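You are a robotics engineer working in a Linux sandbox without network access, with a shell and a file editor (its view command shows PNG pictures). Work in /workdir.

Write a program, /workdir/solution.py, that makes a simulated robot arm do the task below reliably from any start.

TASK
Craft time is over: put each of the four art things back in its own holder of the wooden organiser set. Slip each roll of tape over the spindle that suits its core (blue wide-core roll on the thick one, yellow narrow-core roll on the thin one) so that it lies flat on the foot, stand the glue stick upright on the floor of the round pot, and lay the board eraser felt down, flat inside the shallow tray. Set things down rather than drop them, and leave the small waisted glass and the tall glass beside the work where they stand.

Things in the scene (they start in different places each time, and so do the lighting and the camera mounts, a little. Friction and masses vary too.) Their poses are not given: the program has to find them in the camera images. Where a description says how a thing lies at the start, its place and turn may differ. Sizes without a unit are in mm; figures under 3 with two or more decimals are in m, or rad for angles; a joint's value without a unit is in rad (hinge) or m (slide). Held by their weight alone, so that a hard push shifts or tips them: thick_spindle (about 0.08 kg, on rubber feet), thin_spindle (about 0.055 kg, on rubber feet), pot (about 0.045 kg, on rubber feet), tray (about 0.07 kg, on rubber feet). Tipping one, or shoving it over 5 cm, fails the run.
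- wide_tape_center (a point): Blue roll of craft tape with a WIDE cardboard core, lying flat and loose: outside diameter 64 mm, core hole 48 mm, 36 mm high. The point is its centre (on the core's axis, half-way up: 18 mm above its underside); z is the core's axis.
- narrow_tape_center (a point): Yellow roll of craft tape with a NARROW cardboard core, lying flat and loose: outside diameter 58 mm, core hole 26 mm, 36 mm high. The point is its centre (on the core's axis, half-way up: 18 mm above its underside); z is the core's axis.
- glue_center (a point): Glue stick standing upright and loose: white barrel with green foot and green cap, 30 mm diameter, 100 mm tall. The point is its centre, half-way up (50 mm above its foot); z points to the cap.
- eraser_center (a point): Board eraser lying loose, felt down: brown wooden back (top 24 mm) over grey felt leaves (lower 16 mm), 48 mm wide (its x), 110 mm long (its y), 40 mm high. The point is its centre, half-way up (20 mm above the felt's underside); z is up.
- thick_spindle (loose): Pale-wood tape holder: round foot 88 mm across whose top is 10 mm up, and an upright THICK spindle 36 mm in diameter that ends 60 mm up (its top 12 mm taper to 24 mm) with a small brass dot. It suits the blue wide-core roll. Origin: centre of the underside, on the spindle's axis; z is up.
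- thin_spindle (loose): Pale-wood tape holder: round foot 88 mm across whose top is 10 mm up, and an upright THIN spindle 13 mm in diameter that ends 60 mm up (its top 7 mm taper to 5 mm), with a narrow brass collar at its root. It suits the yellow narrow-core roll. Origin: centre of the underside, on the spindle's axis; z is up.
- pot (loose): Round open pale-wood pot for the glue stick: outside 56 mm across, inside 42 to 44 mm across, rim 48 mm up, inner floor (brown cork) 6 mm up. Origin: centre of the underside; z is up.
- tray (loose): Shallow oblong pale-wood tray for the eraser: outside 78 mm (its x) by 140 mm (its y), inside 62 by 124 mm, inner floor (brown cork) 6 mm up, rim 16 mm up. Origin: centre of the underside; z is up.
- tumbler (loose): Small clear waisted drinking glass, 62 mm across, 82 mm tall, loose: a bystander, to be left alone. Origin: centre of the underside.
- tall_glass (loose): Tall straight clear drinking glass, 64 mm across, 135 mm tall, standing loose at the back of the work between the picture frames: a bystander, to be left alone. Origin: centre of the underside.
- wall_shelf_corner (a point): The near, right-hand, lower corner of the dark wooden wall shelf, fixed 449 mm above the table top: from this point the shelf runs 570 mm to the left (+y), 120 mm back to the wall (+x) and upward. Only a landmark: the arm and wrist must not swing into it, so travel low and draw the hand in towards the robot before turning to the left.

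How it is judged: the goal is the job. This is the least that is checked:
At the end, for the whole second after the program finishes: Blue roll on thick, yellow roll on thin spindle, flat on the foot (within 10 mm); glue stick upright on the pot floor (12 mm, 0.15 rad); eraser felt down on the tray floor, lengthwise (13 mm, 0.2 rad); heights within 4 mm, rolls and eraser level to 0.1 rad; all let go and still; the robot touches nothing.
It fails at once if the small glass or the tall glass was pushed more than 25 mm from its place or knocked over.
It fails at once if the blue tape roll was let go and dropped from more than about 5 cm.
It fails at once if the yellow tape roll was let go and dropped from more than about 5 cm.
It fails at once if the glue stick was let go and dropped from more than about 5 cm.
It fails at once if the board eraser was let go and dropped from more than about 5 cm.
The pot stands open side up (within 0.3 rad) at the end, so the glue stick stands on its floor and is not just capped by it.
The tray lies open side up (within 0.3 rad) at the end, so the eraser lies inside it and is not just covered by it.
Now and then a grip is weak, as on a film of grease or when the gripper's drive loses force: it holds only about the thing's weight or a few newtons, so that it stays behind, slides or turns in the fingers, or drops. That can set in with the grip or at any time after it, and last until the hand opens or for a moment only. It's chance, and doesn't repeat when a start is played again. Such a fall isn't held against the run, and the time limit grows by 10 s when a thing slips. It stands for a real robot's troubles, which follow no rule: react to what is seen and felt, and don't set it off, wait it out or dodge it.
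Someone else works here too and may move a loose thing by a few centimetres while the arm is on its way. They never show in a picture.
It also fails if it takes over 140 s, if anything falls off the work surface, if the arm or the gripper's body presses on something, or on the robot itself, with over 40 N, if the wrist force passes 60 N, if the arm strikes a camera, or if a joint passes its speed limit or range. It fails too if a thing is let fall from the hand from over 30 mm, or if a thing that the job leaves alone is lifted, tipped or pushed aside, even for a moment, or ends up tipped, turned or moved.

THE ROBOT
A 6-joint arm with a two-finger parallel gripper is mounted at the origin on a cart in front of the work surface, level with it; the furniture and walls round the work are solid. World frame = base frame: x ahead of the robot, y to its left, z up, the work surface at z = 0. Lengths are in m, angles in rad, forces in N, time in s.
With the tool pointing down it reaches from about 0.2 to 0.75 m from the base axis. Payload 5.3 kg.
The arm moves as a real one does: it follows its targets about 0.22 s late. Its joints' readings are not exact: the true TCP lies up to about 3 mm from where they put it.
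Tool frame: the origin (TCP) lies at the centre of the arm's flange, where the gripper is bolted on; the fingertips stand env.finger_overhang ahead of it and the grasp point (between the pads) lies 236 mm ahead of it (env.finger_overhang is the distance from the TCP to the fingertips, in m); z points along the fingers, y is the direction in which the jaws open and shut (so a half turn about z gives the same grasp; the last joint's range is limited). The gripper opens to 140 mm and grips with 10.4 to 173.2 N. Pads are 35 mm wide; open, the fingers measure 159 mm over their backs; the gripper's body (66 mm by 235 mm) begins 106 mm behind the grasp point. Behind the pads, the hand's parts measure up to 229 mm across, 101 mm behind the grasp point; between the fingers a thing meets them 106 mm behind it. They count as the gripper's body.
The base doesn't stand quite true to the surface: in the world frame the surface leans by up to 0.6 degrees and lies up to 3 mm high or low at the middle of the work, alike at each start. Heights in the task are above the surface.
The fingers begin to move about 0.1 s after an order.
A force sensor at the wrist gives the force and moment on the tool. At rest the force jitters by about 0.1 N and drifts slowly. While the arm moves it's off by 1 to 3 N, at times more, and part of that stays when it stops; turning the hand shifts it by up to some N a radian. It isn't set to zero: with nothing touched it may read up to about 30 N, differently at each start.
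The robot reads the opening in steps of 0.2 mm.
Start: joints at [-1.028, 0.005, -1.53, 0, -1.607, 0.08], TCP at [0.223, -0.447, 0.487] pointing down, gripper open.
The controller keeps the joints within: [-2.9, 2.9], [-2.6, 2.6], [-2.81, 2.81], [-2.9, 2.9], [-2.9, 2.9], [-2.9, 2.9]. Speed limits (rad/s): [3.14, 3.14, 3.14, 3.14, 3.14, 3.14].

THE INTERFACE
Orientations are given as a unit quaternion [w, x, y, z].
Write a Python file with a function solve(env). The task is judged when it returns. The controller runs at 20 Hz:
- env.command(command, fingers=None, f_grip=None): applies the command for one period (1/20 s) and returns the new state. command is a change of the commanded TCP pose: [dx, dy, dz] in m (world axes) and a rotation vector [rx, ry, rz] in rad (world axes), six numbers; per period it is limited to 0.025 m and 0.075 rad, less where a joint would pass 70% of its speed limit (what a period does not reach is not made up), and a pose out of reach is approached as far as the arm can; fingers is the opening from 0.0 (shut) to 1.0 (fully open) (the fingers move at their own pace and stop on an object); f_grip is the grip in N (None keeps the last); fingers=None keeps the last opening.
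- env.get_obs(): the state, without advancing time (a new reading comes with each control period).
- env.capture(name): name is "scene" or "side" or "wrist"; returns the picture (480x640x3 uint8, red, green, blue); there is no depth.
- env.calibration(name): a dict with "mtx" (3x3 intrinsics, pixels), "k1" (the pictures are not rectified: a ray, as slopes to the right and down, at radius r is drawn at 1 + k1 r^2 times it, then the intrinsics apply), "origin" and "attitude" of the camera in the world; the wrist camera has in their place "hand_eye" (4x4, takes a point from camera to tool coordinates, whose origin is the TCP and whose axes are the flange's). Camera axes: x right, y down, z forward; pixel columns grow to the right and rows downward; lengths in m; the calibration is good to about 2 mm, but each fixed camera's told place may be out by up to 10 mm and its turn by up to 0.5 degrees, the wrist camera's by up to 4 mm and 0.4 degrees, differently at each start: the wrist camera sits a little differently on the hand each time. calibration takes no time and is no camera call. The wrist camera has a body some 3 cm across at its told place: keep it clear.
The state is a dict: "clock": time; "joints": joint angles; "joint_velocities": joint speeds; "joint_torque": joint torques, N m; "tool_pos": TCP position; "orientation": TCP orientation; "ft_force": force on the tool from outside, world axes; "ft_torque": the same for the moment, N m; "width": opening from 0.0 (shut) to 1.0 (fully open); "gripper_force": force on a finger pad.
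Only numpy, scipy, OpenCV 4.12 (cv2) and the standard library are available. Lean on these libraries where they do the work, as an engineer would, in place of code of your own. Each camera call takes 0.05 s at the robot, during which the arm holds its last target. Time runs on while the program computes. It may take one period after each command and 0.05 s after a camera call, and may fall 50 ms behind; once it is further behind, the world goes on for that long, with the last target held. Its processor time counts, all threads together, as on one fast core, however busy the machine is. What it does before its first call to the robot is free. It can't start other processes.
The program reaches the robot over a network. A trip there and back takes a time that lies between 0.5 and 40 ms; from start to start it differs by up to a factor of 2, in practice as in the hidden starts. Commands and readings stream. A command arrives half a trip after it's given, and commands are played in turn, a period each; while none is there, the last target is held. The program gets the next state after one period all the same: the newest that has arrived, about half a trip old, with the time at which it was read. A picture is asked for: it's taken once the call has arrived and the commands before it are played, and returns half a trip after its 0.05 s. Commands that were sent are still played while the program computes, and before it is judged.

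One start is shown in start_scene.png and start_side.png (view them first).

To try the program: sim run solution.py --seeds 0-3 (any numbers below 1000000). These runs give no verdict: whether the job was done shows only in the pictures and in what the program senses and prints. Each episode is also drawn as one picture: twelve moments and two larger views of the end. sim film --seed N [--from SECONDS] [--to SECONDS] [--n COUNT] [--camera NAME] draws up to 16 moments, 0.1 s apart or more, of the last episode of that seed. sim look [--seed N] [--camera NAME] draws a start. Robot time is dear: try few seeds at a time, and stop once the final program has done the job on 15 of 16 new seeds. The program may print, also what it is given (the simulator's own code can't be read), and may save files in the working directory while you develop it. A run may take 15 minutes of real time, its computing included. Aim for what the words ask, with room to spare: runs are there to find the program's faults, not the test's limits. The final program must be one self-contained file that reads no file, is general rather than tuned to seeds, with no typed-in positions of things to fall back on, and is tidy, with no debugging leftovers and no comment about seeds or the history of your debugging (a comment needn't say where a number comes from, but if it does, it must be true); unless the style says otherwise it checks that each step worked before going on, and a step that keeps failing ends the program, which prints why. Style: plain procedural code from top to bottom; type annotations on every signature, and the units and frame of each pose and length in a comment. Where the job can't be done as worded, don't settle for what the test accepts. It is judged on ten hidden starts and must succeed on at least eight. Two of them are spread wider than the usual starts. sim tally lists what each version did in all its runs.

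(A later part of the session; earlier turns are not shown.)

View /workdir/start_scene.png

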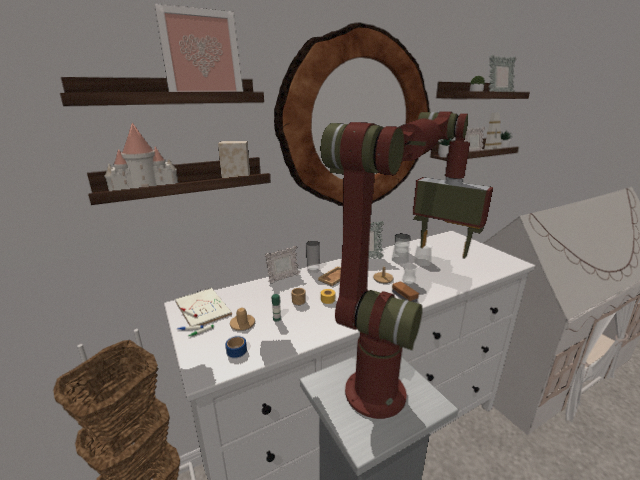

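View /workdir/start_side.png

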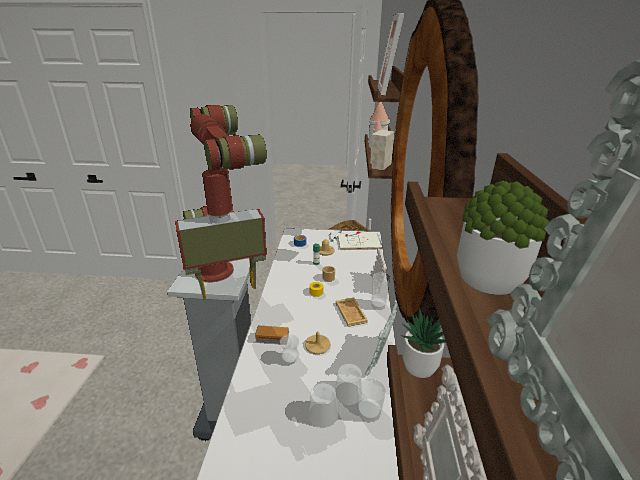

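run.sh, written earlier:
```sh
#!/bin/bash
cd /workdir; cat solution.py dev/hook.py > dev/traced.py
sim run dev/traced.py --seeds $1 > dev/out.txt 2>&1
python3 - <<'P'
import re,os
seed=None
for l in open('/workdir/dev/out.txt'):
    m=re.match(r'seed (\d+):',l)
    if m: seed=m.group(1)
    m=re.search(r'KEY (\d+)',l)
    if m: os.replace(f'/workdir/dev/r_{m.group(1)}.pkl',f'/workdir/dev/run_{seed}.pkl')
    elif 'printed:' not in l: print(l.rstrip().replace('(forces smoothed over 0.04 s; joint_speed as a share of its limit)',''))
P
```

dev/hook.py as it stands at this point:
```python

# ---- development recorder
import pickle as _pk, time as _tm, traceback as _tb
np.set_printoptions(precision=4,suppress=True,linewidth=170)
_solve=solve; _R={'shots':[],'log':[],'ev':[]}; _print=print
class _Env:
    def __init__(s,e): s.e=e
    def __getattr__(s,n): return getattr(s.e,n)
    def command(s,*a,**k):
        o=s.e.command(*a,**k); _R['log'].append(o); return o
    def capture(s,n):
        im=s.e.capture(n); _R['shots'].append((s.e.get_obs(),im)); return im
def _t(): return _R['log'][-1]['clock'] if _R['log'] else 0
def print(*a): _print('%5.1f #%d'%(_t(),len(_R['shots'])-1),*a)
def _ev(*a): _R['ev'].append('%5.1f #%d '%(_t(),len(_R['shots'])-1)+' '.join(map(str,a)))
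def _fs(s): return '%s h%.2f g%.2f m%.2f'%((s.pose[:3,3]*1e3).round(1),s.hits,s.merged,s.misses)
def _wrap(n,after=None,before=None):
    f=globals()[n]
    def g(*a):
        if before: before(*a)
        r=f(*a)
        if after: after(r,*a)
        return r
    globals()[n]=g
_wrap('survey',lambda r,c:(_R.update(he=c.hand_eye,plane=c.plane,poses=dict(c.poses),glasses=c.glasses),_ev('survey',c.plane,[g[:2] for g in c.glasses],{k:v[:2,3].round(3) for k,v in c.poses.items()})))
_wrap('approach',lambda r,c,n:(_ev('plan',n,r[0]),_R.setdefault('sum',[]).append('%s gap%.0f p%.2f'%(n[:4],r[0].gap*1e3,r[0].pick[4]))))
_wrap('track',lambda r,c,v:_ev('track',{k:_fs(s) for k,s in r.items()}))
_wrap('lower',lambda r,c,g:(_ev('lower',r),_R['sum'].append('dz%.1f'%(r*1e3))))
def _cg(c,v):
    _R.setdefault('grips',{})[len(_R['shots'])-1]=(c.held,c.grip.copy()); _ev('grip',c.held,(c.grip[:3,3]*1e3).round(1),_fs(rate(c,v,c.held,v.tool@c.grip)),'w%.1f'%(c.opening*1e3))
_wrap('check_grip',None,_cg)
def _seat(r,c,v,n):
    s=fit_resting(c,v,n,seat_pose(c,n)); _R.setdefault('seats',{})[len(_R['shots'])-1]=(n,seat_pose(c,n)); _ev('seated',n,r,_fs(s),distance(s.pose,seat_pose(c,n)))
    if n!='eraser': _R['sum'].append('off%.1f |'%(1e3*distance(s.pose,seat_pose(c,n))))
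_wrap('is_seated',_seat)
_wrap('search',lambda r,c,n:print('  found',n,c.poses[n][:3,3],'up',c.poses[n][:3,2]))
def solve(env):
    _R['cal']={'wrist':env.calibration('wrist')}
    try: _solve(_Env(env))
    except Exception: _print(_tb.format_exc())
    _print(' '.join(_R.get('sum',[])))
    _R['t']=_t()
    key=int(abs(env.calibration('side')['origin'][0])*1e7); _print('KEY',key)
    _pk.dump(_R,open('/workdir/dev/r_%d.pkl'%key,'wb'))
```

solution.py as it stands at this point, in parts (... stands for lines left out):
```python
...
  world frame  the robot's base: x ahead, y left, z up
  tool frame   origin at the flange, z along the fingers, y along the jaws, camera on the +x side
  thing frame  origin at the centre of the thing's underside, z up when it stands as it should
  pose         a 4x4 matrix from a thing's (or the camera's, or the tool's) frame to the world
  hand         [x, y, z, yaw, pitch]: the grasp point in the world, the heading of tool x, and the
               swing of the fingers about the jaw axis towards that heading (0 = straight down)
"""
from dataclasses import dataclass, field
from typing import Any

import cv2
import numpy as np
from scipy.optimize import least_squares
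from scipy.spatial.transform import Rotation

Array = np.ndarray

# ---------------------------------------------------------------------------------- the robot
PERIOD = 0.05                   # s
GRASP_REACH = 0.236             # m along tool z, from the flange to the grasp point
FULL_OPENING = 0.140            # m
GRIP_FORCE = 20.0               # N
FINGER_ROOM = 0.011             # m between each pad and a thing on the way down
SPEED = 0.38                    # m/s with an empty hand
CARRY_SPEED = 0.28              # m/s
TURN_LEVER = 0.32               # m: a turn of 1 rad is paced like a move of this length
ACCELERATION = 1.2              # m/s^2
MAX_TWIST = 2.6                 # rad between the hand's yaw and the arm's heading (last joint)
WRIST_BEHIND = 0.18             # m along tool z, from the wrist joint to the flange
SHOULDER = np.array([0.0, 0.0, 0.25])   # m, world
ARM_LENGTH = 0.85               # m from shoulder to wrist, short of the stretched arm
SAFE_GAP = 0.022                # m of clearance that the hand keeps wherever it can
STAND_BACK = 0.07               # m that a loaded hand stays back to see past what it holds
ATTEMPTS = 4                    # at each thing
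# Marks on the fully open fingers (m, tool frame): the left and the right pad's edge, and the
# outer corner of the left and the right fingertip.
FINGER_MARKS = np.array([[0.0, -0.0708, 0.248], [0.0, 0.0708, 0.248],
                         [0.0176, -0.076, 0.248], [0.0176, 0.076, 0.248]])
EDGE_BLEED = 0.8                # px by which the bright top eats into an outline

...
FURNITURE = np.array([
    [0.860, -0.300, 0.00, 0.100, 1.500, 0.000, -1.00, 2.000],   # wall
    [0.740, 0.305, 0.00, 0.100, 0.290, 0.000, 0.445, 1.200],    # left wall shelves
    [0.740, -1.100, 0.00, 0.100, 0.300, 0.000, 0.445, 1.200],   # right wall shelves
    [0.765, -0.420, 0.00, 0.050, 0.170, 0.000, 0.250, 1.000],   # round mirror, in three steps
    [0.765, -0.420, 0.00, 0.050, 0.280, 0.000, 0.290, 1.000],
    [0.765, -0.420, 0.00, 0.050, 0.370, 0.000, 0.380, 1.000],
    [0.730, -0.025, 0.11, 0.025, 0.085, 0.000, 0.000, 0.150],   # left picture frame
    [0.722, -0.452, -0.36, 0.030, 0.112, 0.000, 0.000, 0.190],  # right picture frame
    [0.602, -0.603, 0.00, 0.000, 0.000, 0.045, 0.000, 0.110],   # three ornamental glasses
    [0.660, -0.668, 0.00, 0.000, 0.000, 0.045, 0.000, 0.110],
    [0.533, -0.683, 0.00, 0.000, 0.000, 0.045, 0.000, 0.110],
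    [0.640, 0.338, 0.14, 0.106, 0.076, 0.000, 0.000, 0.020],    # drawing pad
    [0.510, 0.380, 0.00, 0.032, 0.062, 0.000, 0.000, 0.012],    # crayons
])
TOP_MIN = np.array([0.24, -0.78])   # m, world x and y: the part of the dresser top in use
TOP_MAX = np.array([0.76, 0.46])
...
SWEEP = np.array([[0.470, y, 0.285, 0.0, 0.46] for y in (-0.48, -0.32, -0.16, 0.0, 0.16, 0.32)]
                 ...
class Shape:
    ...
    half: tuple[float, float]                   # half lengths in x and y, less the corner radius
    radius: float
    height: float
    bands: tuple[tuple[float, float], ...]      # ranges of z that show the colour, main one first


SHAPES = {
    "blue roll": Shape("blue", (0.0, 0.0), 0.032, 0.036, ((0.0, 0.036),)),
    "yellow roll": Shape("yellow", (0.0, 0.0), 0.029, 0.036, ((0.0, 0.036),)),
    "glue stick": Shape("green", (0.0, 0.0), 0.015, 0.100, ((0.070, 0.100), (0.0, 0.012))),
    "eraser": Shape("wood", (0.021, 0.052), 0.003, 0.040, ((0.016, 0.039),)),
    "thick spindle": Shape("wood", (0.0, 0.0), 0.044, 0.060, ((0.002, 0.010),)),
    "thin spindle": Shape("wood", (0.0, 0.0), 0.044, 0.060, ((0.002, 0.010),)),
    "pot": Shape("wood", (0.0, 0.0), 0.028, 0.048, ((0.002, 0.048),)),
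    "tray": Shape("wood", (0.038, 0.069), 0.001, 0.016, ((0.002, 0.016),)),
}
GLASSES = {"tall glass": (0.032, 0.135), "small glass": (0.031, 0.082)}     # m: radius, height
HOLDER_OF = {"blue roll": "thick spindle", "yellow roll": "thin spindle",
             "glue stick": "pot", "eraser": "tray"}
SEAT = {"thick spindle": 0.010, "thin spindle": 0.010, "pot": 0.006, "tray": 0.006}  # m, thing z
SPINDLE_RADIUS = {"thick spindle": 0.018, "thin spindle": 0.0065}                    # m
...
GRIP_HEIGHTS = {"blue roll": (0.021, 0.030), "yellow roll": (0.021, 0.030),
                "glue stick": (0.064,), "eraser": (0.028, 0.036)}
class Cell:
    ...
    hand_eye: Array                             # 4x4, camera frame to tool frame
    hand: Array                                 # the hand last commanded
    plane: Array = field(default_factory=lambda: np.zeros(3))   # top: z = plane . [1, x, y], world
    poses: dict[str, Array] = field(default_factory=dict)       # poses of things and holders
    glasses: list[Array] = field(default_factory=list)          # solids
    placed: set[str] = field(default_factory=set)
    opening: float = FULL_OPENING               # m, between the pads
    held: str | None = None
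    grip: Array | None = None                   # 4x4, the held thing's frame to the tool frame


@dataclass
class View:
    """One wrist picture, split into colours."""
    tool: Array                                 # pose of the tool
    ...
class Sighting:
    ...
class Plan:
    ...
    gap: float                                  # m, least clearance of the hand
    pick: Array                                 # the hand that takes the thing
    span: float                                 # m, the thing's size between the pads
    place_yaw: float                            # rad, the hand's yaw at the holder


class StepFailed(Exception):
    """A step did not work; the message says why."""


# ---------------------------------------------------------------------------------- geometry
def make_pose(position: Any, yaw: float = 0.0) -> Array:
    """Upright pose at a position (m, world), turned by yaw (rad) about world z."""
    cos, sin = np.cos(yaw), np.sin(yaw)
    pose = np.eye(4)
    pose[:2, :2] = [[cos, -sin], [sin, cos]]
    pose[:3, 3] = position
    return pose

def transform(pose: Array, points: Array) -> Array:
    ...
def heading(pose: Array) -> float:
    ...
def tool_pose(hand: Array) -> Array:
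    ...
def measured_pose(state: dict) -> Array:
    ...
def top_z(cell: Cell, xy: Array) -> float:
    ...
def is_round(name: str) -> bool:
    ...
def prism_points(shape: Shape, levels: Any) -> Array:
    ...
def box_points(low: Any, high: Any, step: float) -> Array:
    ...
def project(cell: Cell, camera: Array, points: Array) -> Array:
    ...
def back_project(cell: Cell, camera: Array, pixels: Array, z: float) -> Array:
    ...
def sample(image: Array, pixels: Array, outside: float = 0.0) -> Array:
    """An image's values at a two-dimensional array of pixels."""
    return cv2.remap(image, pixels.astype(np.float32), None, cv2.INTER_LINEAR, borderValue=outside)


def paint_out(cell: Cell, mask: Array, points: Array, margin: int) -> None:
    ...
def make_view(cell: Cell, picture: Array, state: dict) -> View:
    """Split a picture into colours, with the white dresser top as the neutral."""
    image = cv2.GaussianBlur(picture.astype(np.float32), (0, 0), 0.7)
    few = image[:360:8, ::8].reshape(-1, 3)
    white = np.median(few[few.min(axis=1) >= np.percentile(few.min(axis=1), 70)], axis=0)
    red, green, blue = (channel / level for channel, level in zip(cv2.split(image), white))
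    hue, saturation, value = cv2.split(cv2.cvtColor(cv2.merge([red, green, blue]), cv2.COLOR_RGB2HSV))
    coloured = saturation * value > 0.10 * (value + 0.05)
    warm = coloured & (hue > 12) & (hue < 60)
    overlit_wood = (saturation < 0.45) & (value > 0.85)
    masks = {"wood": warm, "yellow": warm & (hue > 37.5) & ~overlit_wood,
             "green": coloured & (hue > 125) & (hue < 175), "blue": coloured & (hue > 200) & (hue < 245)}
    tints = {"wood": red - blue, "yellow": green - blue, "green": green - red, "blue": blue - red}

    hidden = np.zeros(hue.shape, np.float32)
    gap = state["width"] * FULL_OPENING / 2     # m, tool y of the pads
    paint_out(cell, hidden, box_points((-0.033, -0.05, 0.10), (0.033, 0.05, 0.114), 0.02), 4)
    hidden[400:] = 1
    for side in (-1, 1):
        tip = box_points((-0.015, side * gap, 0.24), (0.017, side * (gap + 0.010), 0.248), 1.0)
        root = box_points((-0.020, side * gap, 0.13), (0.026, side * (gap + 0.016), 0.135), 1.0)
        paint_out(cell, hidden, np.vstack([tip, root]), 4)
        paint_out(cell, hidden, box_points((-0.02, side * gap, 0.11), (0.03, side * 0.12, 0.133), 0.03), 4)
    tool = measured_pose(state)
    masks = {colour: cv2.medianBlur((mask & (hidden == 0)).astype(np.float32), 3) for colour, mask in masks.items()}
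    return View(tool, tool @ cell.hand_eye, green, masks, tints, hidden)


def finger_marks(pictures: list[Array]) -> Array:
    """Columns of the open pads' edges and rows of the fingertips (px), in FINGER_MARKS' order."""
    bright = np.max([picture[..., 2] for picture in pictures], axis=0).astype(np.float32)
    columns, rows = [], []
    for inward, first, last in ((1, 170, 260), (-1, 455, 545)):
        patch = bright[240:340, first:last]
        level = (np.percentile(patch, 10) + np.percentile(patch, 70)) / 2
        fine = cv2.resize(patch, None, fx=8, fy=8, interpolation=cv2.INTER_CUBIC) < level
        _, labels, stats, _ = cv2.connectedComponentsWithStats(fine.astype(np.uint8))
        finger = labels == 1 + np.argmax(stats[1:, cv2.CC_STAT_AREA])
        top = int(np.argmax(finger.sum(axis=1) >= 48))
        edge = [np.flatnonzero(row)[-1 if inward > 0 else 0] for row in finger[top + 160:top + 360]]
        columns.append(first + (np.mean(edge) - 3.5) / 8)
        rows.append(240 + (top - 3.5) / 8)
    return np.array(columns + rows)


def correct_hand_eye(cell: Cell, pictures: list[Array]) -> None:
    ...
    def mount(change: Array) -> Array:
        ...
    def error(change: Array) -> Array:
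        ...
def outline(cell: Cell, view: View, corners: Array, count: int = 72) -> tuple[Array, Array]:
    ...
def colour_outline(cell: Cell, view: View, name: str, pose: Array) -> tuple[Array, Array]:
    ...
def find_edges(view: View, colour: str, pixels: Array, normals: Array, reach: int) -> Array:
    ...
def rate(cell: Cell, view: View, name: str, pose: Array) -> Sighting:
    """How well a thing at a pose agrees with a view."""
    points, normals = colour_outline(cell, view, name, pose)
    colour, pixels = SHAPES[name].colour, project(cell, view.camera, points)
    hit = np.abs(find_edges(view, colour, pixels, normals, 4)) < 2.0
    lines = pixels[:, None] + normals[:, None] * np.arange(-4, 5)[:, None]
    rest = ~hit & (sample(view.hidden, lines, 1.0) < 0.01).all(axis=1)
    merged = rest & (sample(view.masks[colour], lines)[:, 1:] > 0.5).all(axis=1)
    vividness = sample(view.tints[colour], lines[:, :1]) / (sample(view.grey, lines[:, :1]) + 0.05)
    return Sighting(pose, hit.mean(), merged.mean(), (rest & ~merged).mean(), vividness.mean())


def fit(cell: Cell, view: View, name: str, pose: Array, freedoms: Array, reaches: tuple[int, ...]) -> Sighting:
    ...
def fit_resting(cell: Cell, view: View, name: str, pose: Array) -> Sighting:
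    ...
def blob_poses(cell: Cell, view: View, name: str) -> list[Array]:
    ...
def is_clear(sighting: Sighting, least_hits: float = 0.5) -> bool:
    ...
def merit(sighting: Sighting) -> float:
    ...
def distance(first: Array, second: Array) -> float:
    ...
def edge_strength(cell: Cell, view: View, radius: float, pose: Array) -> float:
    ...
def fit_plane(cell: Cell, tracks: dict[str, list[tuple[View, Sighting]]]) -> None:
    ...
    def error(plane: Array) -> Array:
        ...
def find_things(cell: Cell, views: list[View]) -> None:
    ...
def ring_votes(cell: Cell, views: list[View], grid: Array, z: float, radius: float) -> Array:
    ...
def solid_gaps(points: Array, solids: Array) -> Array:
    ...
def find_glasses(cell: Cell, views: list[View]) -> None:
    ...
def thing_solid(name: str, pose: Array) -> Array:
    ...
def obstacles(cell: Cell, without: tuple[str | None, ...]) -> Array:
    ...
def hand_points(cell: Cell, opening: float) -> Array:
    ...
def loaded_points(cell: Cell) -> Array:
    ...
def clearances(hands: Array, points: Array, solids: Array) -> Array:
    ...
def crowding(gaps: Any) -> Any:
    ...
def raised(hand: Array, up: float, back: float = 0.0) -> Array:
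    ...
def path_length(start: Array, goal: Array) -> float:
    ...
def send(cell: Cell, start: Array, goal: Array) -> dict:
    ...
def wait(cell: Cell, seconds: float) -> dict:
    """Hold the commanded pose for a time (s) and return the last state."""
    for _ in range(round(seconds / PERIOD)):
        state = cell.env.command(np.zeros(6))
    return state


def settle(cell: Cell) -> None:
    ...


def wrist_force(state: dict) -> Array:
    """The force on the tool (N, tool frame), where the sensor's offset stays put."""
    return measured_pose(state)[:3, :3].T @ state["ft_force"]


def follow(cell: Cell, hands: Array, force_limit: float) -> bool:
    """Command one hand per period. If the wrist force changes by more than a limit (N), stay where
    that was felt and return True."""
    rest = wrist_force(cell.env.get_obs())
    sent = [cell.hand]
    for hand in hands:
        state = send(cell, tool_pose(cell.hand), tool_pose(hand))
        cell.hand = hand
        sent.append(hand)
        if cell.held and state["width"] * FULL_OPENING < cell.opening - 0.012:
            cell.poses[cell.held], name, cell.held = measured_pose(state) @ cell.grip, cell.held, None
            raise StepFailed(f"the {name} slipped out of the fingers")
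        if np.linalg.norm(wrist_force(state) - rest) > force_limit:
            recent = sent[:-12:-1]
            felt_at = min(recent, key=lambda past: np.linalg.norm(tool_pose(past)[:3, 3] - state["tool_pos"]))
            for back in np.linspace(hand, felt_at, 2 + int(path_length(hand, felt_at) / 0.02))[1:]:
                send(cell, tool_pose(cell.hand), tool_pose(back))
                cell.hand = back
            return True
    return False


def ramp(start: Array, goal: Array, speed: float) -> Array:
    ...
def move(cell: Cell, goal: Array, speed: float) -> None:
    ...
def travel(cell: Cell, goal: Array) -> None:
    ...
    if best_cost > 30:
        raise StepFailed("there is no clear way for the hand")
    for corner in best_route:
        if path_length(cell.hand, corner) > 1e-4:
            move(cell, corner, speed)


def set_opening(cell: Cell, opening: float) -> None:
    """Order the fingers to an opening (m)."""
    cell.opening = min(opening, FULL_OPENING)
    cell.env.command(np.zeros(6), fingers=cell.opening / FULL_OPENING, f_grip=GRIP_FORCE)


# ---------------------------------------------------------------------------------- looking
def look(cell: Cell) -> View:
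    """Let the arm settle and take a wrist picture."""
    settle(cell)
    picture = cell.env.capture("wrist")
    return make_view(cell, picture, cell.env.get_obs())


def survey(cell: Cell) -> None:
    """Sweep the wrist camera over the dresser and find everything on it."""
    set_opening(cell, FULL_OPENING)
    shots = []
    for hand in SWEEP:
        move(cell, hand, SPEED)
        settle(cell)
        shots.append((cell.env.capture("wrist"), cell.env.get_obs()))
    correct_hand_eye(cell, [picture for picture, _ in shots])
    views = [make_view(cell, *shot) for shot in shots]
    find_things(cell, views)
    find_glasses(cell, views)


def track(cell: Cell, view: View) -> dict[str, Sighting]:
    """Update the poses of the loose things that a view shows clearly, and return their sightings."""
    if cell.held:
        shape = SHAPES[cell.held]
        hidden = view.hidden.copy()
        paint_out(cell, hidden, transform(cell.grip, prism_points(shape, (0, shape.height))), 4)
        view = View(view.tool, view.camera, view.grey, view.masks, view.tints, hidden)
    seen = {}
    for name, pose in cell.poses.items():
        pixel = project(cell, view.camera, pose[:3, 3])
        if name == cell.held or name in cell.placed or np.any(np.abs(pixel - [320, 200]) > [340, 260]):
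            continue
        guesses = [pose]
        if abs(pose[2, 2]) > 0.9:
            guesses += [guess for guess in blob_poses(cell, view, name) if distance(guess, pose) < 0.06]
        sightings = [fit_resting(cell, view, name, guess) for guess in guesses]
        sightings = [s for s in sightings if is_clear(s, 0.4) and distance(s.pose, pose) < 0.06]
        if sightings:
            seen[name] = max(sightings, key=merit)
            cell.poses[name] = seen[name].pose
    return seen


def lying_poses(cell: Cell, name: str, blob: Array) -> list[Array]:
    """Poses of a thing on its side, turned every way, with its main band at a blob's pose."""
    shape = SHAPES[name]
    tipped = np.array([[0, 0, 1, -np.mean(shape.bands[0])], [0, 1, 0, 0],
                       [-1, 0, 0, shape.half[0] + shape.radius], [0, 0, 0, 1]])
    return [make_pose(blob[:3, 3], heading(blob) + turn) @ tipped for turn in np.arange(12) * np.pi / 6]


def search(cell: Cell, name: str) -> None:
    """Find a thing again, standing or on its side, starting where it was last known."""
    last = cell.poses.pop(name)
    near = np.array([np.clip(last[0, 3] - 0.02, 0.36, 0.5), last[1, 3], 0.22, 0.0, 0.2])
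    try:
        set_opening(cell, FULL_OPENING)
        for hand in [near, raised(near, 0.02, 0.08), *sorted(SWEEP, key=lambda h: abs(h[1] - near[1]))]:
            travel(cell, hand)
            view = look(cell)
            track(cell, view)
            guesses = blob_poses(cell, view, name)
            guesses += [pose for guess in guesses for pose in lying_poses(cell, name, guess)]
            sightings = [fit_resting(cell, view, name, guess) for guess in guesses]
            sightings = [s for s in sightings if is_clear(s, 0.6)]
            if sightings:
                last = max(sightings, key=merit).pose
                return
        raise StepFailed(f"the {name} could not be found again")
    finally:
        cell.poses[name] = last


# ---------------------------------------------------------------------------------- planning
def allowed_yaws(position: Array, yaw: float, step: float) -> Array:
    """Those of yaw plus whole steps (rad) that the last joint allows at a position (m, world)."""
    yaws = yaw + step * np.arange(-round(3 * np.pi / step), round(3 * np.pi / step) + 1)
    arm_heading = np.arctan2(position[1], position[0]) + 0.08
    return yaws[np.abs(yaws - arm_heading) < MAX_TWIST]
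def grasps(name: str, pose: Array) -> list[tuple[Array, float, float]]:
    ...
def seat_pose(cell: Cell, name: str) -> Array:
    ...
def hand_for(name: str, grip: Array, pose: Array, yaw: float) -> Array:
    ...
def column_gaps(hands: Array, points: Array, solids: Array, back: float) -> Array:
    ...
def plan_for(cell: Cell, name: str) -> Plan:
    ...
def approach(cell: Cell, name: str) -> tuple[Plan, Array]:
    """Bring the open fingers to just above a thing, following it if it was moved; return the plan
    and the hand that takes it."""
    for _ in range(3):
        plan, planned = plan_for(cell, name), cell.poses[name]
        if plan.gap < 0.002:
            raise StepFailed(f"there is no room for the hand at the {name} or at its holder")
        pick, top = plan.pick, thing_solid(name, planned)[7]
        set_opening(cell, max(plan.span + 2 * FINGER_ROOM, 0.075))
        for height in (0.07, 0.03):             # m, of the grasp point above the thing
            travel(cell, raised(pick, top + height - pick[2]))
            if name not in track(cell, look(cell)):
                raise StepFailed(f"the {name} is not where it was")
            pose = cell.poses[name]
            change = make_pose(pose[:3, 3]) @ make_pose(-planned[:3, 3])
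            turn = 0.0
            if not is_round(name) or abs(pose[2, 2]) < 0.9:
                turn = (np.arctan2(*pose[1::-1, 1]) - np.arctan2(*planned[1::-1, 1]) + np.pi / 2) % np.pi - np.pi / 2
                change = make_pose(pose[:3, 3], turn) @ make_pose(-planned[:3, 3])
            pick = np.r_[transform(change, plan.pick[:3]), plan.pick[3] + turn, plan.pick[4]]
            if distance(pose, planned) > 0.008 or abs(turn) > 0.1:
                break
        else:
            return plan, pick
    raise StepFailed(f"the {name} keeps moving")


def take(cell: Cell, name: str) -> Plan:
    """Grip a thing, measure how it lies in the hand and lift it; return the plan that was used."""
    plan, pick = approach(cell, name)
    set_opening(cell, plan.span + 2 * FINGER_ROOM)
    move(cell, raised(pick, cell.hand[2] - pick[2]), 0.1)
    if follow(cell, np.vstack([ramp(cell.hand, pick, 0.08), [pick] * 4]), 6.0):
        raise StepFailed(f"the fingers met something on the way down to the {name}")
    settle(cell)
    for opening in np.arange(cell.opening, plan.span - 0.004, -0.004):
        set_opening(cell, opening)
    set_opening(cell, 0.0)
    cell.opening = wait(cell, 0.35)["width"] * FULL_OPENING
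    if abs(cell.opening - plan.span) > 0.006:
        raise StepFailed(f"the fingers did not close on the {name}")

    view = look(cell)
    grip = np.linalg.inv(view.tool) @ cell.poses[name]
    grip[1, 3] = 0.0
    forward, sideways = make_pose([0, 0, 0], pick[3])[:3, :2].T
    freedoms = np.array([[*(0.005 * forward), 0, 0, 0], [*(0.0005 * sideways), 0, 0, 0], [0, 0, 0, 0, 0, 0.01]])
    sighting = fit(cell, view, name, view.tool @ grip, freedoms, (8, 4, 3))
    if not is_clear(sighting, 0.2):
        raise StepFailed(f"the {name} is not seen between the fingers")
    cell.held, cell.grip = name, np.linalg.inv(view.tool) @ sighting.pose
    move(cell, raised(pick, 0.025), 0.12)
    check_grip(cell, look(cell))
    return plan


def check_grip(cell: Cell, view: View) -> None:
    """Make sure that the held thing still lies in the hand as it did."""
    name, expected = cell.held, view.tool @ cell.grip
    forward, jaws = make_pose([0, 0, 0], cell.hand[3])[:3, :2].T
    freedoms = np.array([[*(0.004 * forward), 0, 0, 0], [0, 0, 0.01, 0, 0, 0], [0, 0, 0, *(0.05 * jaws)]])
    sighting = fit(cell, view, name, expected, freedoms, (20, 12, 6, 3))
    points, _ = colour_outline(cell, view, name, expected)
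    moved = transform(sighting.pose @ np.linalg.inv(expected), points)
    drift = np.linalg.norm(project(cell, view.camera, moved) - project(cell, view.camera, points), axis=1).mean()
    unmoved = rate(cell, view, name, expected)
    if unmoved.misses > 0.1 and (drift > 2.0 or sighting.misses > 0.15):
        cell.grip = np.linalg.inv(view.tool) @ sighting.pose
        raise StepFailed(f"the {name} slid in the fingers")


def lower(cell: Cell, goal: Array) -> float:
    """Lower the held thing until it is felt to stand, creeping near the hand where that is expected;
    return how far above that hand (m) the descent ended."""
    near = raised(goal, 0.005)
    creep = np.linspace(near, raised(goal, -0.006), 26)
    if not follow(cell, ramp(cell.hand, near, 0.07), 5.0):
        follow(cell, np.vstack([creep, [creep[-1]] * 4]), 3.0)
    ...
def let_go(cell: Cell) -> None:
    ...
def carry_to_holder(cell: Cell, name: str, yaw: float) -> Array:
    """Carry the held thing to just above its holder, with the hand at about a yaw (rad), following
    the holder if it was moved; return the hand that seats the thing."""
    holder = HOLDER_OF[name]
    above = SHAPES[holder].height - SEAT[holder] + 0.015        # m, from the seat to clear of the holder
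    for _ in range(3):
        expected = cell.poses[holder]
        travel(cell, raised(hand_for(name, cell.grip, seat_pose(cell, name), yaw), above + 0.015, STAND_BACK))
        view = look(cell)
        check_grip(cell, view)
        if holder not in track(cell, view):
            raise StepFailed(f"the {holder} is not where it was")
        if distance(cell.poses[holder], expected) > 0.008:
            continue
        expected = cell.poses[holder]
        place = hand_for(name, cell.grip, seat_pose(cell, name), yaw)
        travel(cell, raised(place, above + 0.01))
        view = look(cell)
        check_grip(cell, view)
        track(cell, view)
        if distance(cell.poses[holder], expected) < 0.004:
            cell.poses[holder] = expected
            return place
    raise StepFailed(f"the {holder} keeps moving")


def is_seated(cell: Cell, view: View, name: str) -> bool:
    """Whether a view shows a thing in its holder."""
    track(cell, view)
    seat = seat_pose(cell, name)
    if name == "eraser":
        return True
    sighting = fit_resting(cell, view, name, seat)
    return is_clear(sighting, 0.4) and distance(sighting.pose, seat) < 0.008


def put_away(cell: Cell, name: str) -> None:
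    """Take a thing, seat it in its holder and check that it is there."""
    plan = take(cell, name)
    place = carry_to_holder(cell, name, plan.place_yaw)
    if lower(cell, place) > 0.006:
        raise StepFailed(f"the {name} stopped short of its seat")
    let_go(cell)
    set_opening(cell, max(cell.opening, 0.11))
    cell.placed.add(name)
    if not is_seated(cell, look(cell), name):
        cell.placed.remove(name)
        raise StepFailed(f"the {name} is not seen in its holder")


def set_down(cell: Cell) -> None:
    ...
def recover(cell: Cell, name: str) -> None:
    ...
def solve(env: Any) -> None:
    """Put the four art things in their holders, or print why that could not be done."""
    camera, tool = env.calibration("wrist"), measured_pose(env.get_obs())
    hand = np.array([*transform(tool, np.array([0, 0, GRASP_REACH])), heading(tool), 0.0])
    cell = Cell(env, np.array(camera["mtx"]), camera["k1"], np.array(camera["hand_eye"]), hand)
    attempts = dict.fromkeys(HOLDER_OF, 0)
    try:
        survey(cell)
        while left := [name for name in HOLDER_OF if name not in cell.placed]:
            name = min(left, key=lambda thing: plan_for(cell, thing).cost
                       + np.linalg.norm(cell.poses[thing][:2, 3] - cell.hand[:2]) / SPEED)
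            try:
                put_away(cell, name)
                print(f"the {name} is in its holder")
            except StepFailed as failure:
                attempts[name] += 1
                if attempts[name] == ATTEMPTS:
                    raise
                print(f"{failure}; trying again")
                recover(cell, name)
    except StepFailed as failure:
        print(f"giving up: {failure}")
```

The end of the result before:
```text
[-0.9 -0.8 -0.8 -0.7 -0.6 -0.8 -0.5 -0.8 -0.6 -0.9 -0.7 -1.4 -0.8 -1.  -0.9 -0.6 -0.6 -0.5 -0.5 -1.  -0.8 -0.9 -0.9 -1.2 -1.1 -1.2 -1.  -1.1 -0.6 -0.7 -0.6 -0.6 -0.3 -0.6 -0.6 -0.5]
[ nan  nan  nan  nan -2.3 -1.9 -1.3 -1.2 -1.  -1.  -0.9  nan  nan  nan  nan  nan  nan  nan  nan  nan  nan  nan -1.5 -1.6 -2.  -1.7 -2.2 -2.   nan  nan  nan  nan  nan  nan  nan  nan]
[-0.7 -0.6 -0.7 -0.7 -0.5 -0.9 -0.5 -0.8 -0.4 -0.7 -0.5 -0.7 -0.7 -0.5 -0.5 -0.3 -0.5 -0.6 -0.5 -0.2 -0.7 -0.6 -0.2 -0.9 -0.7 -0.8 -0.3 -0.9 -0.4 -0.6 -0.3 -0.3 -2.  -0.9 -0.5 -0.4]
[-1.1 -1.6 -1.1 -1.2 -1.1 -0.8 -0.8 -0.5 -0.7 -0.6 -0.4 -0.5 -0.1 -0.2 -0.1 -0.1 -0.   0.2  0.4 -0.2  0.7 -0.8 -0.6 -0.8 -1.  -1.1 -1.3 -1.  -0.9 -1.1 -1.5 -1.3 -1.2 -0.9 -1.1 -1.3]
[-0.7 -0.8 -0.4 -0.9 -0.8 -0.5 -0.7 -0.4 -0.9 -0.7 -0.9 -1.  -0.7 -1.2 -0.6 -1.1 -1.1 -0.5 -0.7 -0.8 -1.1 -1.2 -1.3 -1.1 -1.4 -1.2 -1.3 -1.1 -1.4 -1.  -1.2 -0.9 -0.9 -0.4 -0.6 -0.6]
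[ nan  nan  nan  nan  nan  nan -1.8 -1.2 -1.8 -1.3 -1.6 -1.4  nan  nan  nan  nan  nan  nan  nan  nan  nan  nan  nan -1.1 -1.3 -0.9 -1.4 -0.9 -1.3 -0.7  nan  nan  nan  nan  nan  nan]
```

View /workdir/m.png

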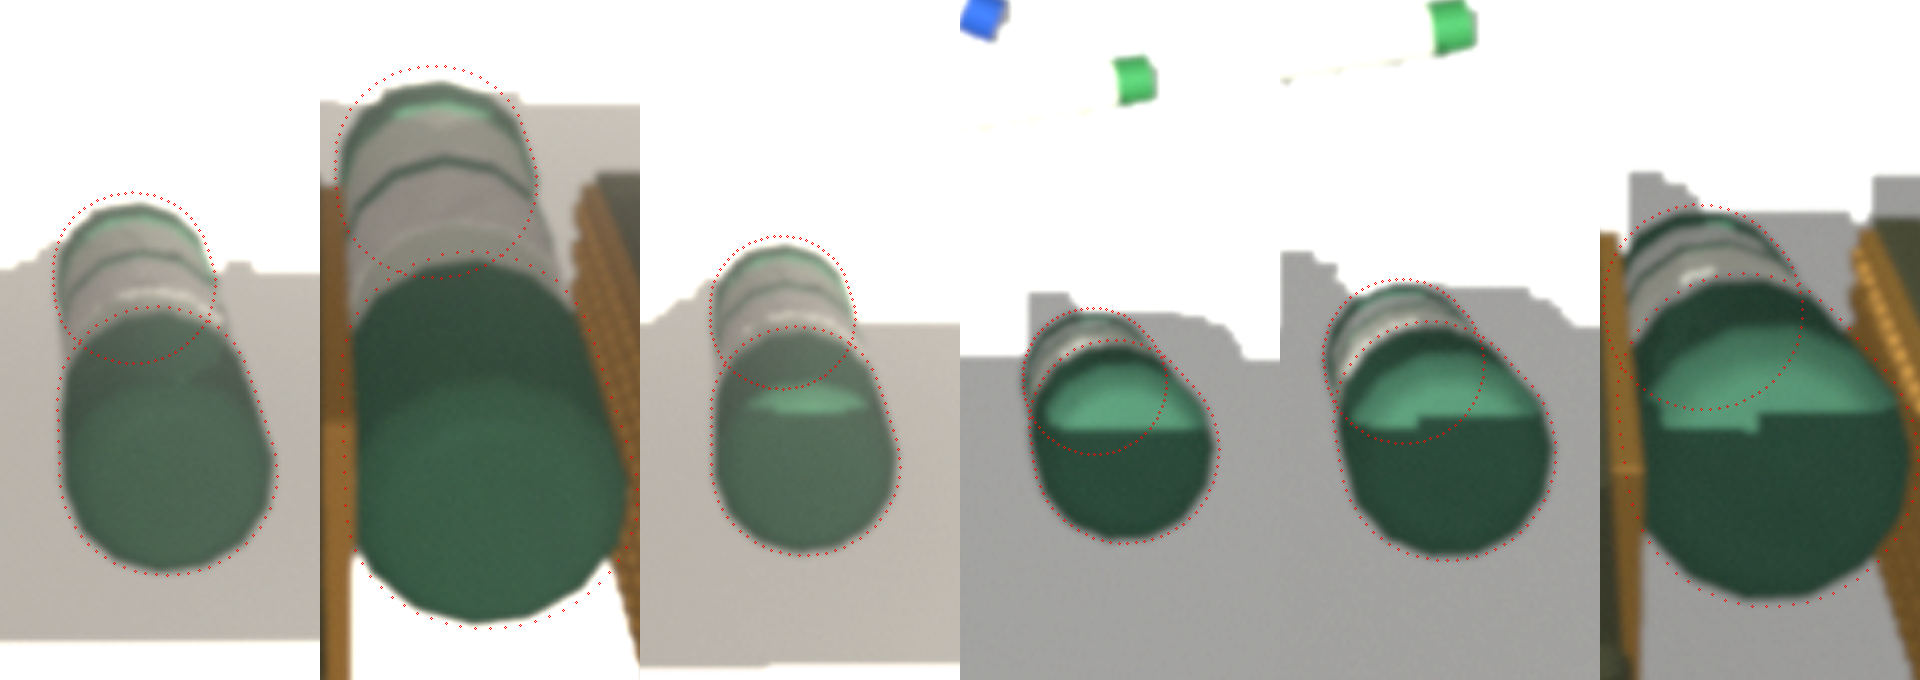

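```bash
cd /workdir; cat > dev/ed.py <<'E'
s=open('/workdir/solution.py').read()
def rep(a,b):
    global s
    assert s.count(a)==1,(s.count(a),a)
    s=s.replace(a,b)
def fn(name,new):
    global s
    i=s.index('def '+name+'('); j=s.find('\n\n\n',i)
    s=s[:i]+new.strip('\n')+(s[j:] if j>0 else '\n')
def save(): open('/workdir/solution.py','w').write(s)
E
python3 - <<'E'
exec(open('dev/ed.py').read())
rep("0.032, 0.036, ((","0.0317, 0.036, (("); rep("0.029, 0.036, ((","0.0287, 0.036, (("); rep("0.015, 0.100, ((0.070, 0.100), (0.0, 0.012))","0.0146, 0.100, ((0.070, 0.0995), (0.001, 0.014))")
rep("from dataclasses import dataclass, field","from dataclasses import dataclass, field, replace")
rep("ATTEMPTS = 4 ","ATTEMPTS = 6 ")
rep("GRIP_FORCE = 20.0               # N\n","GRIP_FORCE = 20.0               # N\nFIRM_FORCE = 60.0               # N\n")
rep("normals, 4)) < 2.0","normals, 4)) < 2.3")
rep('''    """A step did not work; the message says why."""
''','''    """A step did not work; the message says why."""


class LostSight(StepFailed):
    """A step failed and left it unknown where a thing is; the arguments are why, and its name."""
''')
rep('''    """An image's values''','''    """An image's values''')
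rep("0.11), (0.03, side * 0.12, 0.133), 0.03), 4)","0.11), (0.03, side * 0.12, 0.138), 0.03), 4)")
rep('''"blue": blue - red}
''','''"blue": blue - red}
    tints["brown"] = cv2.GaussianBlur(np.where(warm, saturation - 0.02 * hue + 0.4, 0), (0, 0), 0.8)
    masks["brown"] = warm & (tints["brown"] > cv2.dilate(tints["brown"], np.ones((13, 13))) - 0.055)
''')
rep('''def finger_marks(''','''def eraser_apart(view: View) -> View:
    """The view with a gap cut in its wood wherever the eraser's deeper brown meets a paler one."""
    return replace(view, masks={**view.masks, "wood": view.masks["brown"]},
                   tints={**view.tints, "wood": view.tints["brown"]})


def finger_marks(''')
rep('''        view = View(view.tool, view.camera, view.grey, view.masks, view.tints, hidden)''','''        view = replace(view, hidden=hidden)''')
fn('send','''
def tick(cell: Cell, change: Array) -> dict:
    """Command a change of the tool's pose (m and rad, world axes) for one period, and make sure
    that a held thing is still there."""
    state = cell.env.command(change, f_grip=cell.squeeze)
    if cell.held and state["gripper_force"] < 0.5 * GRIP_FORCE:
        cell.squeeze = FIRM_FORCE
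    if cell.held and state["width"] * FULL_OPENING < cell.opening - 0.012:
        name, cell.held = cell.held, None
        cell.poses[name] = measured_pose(state) @ cell.grip
        raise LostSight(f"the {name} slipped out of the fingers", name)
    return state


def send(cell: Cell, start: Array, goal: Array) -> dict:
    """Command for one period the change between two poses of the tool."""
    turn = Rotation.from_matrix(goal[:3, :3] @ start[:3, :3].T).as_rotvec()
    return tick(cell, np.r_[goal[:3, 3] - start[:3, 3], turn])


def step_to(cell: Cell, hand: Array) -> dict:
    """Command a hand that is within one period's reach of the last."""
    last, cell.hand = cell.hand, hand
    return send(cell, tool_pose(last), tool_pose(hand))
''')
rep("    held: str | None = None\n","    squeeze: float = GRIP_FORCE\n    held: str | None = None\n")
rep("        state = cell.env.command(np.zeros(6))\n","        state = tick(cell, np.zeros(6))\n")
fn('follow','''
def follow(cell: Cell, hands: Array, force_limit: float) -> bool:
    """Command one hand per period. If the wrist force changes by more than a limit (N), go back to
    where that was felt and return True."""
    rest = wrist_force(cell.env.get_obs())
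    sent = [cell.hand]
    for hand in hands:
        state = step_to(cell, hand)
        sent.append(hand)
        if np.linalg.norm(wrist_force(state) - rest) > force_limit:
            felt_at = min(sent[-12:], key=lambda past: np.linalg.norm(tool_pose(past)[:3, 3] - state["tool_pos"]))
            for back in np.linspace(hand, felt_at, 2 + int(path_length(hand, felt_at) / 0.02))[1:]:
                step_to(cell, back)
            return True
    return False
''')
fn('set_opening','''
def set_opening(cell: Cell, opening: float) -> None:
    """Order the fingers to an opening (m)."""
    cell.opening, cell.squeeze = min(opening, FULL_OPENING), GRIP_FORCE
    cell.env.command(np.zeros(6), fingers=cell.opening / FULL_OPENING, f_grip=GRIP_FORCE)


def widen(cell: Cell, opening: float) -> None:
    """Open the fingers towards an opening (m), as far as there is room beside them."""
    if opening <= cell.opening:
        return
    settle(cell)
    solids = obstacles(cell, ())
    openings = np.linspace(cell.opening, opening, 8)
    gaps = np.array([clearances(cell.hand[None], hand_points(cell, wide), solids)[0] for wide in openings])
    clear = np.minimum.accumulate(gaps) >= min(gaps[0], 0.015) - 1e-4
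    set_opening(cell, openings[clear][-1])
''')
fn('search','''
def search(cell: Cell, name: str) -> None:
    """Find a thing again, standing or on its side, starting where it was last known."""
    last = cell.poses[name]
    near = np.array([np.clip(last[0, 3] - 0.02, 0.36, 0.5), last[1, 3], 0.22, 0.0, 0.2])
    for hand in [near, raised(near, 0.02, 0.08), *sorted(SWEEP, key=lambda other: abs(other[1] - near[1]))]:
        travel(cell, hand)
        widen(cell, FULL_OPENING)
        view = look(cell)
        track(cell, view)
        others = [pose for other, pose in cell.poses.items() if other != name and SHAPES[other] == SHAPES[name]]
        sightings = []
        for version in (view, eraser_apart(view)) if name == "eraser" else (view,):
            guesses = blob_poses(cell, version, name)
            if name in HOLDER_OF:
                guesses += [pose for guess in guesses for pose in lying_poses(cell, name, guess)]
            sightings += [fit_resting(cell, version, name, guess) for guess in guesses]
        sightings = [s for s in sightings if is_clear(s, 0.65) and all(distance(s.pose, o) > 0.03 for o in others)]
        if sightings:
            cell.poses[name] = max(sightings, key=merit).pose
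            return
    raise StepFailed(f"the {name} could not be found again")
''')
rep('''        set_opening(cell, max(plan.span + 2 * FINGER_ROOM, 0.075))
''','''        opening = max(plan.span + 2 * FINGER_ROOM, 0.075)       # m, wide enough to see between
        set_opening(cell, min(opening, cell.opening))
''')
rep('''            if name not in track(cell, look(cell)):
                raise StepFailed(f"the {name} is not where it was")''','''            widen(cell, opening)
            if name not in track(cell, look(cell)):
                raise LostSight(f"the {name} is not where it was", name)''')
rep('''raise StepFailed(f"the {holder} is not where it was")''','''raise LostSight(f"the {holder} is not where it was", holder)''')
rep('''raise StepFailed(f"the {name} is not seen in its holder")''','''raise LostSight(f"the {name} is not seen in its holder", name)''')
rep("is_clear(sighting, 0.2):","is_clear(sighting, 0.15):")
fn('check_grip','''
def check_grip(cell: Cell, view: View) -> None:
    """Measure how the held thing lies in the hand if it has shifted, and fail if it slid far."""
    name, expected = cell.held, view.tool @ cell.grip
    unmoved = rate(cell, view, name, expected)
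    if unmoved.misses <= 0.25 * unmoved.hits:
        return
    forward, jaws = make_pose([0, 0, 0], cell.hand[3])[:3, :2].T
    freedoms = np.array([[*(0.004 * forward), 0, 0, 0], [0, 0, 0.01, 0, 0, 0], [0, 0, 0, *(0.04 * jaws)]])
    sighting = fit(cell, view, name, expected, freedoms, (28, 20, 12, 6, 3))
    if not is_clear(sighting, 0.1):
        raise StepFailed(f"the {name} is no longer seen as it should lie in the fingers")
    cell.grip = np.linalg.inv(view.tool) @ sighting.pose
    corners = prism_points(SHAPES[name], (0, SHAPES[name].height))
    if np.linalg.norm(transform(sighting.pose, corners) - transform(expected, corners), axis=1).max() > 0.006:
        raise StepFailed(f"the {name} slid in the fingers")
''')
fn('is_seated','''
def is_seated(cell: Cell, view: View, name: str) -> bool:
    """Whether a view shows a thing in its holder."""
    track(cell, view)
    seat = seat_pose(cell, name)
    sighting = fit_resting(cell, eraser_apart(view) if name == "eraser" else view, name, seat)
    aligned = is_round(name) or abs(heading(np.linalg.inv(seat) @ sighting.pose)) < 0.12
    return is_clear(sighting, 0.4) and distance(sighting.pose, seat) < 0.009 and aligned
''')
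rep('''    if lower(cell, place) > 0.006:
''','''    if lower(cell, place) > 0.006:
        move(cell, raised(cell.hand, 0.01), 0.1)
''')
rep("    set_opening(cell, max(cell.opening, 0.11))\n    cell.placed.add(name)\n","    widen(cell, 0.11)\n    cell.placed.add(name)\n")
fn('recover','''
def recover(cell: Cell, failure: StepFailed) -> None:
    """After a failed step, empty the hand, rise, and find what has gone astray."""
    astray = list(failure.args[1:])
    if cell.held:
        try:
            set_down(cell)
        except LostSight as drop:
            print(drop.args[0])
            astray.append(drop.args[1])
    if cell.opening == 0.0 or cell.hand[2] < 0.10:
        set_opening(cell, cell.opening + FINGER_ROOM)
        wait(cell, 0.3)
    move(cell, raised(cell.hand, max(0.0, 0.10 - cell.hand[2])), 0.2)
    for name in astray:
        search(cell, name)
''')
rep('''                print(f"{failure}; trying again")
                recover(cell, name)''','''                print(f"{failure.args[0]}; trying again")
                recover(cell, failure)''')
rep('''print(f"giving up: {failure}")''','''print(f"giving up: {failure.args[0]}")''')
rep("    if cell.opening == 0.0 or cell.hand[2] < 0.10:\n        set_opening(cell, cell.opening + FINGER_ROOM)\n        wait(cell, 0.3)\n","    if cell.env.get_obs()[\"gripper_force\"] > 0 or astray:\n        set_opening(cell, cell.opening + FINGER_ROOM)\n        wait(cell, 0.3)\n")
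save()
h=open('dev/hook.py').read()
h=h.replace("s=fit_resting(c,v,n,seat_pose(c,n));","s=fit_resting(c,eraser_apart(v) if n=='eraser' else v,n,seat_pose(c,n));").replace("    if n!='eraser': _R['sum'].append('off%.1f |'%(1e3*distance(s.pose,seat_pose(c,n))))","    _R['sum'].append('off%.1f h%.2f |'%(1e3*distance(s.pose,seat_pose(c,n)),s.hits))")
h=h.replace("o=s.e.command(*a,**k);","o=s.e.command(*a,**k); o=dict(o,sq=k.get('f_grip'),held=_C[0].held if _C else None);").replace("_solve=solve;","_C=[]; _solve=solve;").replace("def solve(env):","_wrap('survey',None,lambda c:_C.append(c))\ndef solve(env):")
h=h.replace("    _R['t']=_t()","""    L=_R['log']; i=0
    while i<len(L):
        if L[i]['held'] and L[i]['gripper_force']<12:
            j=i
            while j<len(L) and L[j]['held']: j+=1
            _print('  weak',L[i]['held'],'%.1f-%.1f'%(L[i]['clock'],L[j-1]['clock']),[round(float(l['gripper_force']),1) for l in L[i:j][:8]+L[i+8:j:10]]); i=j
        i+=1
    _R['t']=_t()""")
open('dev/hook.py','w').write(h)
E
dev/run.sh 2-5
```

```text
seed 2: ran (69.38 s, 1.56 s of it while the program computed)
  peaks : {'wrist_N': 13.07, 'joint_speed': 0.36}; upsets: ['wide_tape was moved 19 mm at 18.2 s']
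     29.7 #17 the yellow roll is in its holder
     42.9 #24 the glue stick is in its holder
     54.7 #31 the blue roll is in its holder
     68.0 #38 the eraser is in its holder
    yell gap50 p0.00 dz1.0 off1.0 h0.99 | glue gap20 p0.50 dz1.0 off1.9 h1.00 | blue gap42 p0.25 dz0.6 off1.1 h1.00 | eras gap43 p0.00 dz-0.3 off1.1 h0.83 |
      weak glue stick 34.5-41.1 [1.3, 1.3, 1.3, 1.3, 1.3, 60.1, 60.0, 60.0, 60.0, 60.0, 60.0, 60.0, 60.0, 60.0, 60.0, 60.0, 60.0, 60.0, 60.0, 60.0, 60.0]
seed 3: ran (68.11 s, 1.68 s of it while the program computed)
  peaks : {'wrist_N': 12.3, 'joint_speed': 0.36}; upsets: ['wide_tape was moved 25 mm at 2.7 s']
     28.8 #17 the blue roll is in its holder
     40.6 #24 the yellow roll is in its holder
     53.3 #31 the glue stick is in its holder
     66.7 #38 the eraser is in its holder
    blue gap36 p0.00 dz0.6 off1.4 h1.00 | yell gap27 p0.00 dz0.6 off1.1 h1.00 | glue gap48 p0.00 dz0.2 off0.9 h1.00 | eras gap38 p0.00 dz1.5 off1.0 h0.89 |
seed 4: ran (67.84 s, 1.33 s of it while the program computed)
  peaks : {'wrist_N': 10.94, 'joint_speed': 0.45}
     28.4 #17 the blue roll is in its holder
     40.2 #24 the yellow roll is in its holder
     53.8 #31 the glue stick is in its holder
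     66.4 #38 the eraser is in its holder
    blue gap18 p0.00 dz0.6 off0.9 h1.00 | yell gap27 p0.00 dz1.0 off1.4 h0.86 | glue gap31 p0.50 dz0.6 off2.0 h1.00 | eras gap30 p0.00 dz-0.7 off0.5 h0.93 |
seed 5: ran (96.92 s, 2.33 s of it while the program computed)
  peaks : {'wrist_N': 14.68, 'joint_speed': 0.4}
     28.7 #17 the glue stick is in its holder
     41.3 #24 the yellow roll is in its holder
     55.0 #31 the blue roll is in its holder
     60.5 #34 the eraser is not seen between the fingers; trying again
     66.2 #38 the eraser slid in the fingers; trying again
     81.7 #44 the hand ran into something; trying again
     84.4 #45 the eraser is not where it was; trying again
     87.3 #46   found eraser [ 0.5573 -0.3071 -0.0008] up [0. 0. 1.]
     89.9 #47 the eraser is not where it was; trying again
     92.9 #48   found eraser [ 0.5572 -0.3073 -0.0008] up [0. 0. 1.]
     95.5 #49 giving up: the eraser is not where it was
    glue gap46 p0.00 dz0.6 off1.4 h1.00 | yell gap25 p0.00 dz-0.3 off1.5 h0.99 | blue gap24 p0.00 dz-2.0 off1.4 h1.00 | eras gap49 p0.00 eras gap49 p0.00 dz-6.0 eras gap49 p0.00 dz-3.4
      weak blue roll 46.2-53.5 [9.3, 9.3, 9.3, 9.3, 9.3, 9.3, 9.3, 9.3, 9.3, 9.3, 9.3, 9.3, 9.3, 9.3, 9.3, 9.3, 9.3, 9.3, 9.3, 9.3, 9.3, 60.0]
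seed 2 drawn, picture: /workdir/pics/film_16_2.png
seed 3 drawn, picture: /workdir/pics/film_16_3.png
seed 4 drawn, picture: /workdir/pics/film_16_4.png
seed 5 drawn, picture: /workdir/pics/film_16_5.png
4 run
```

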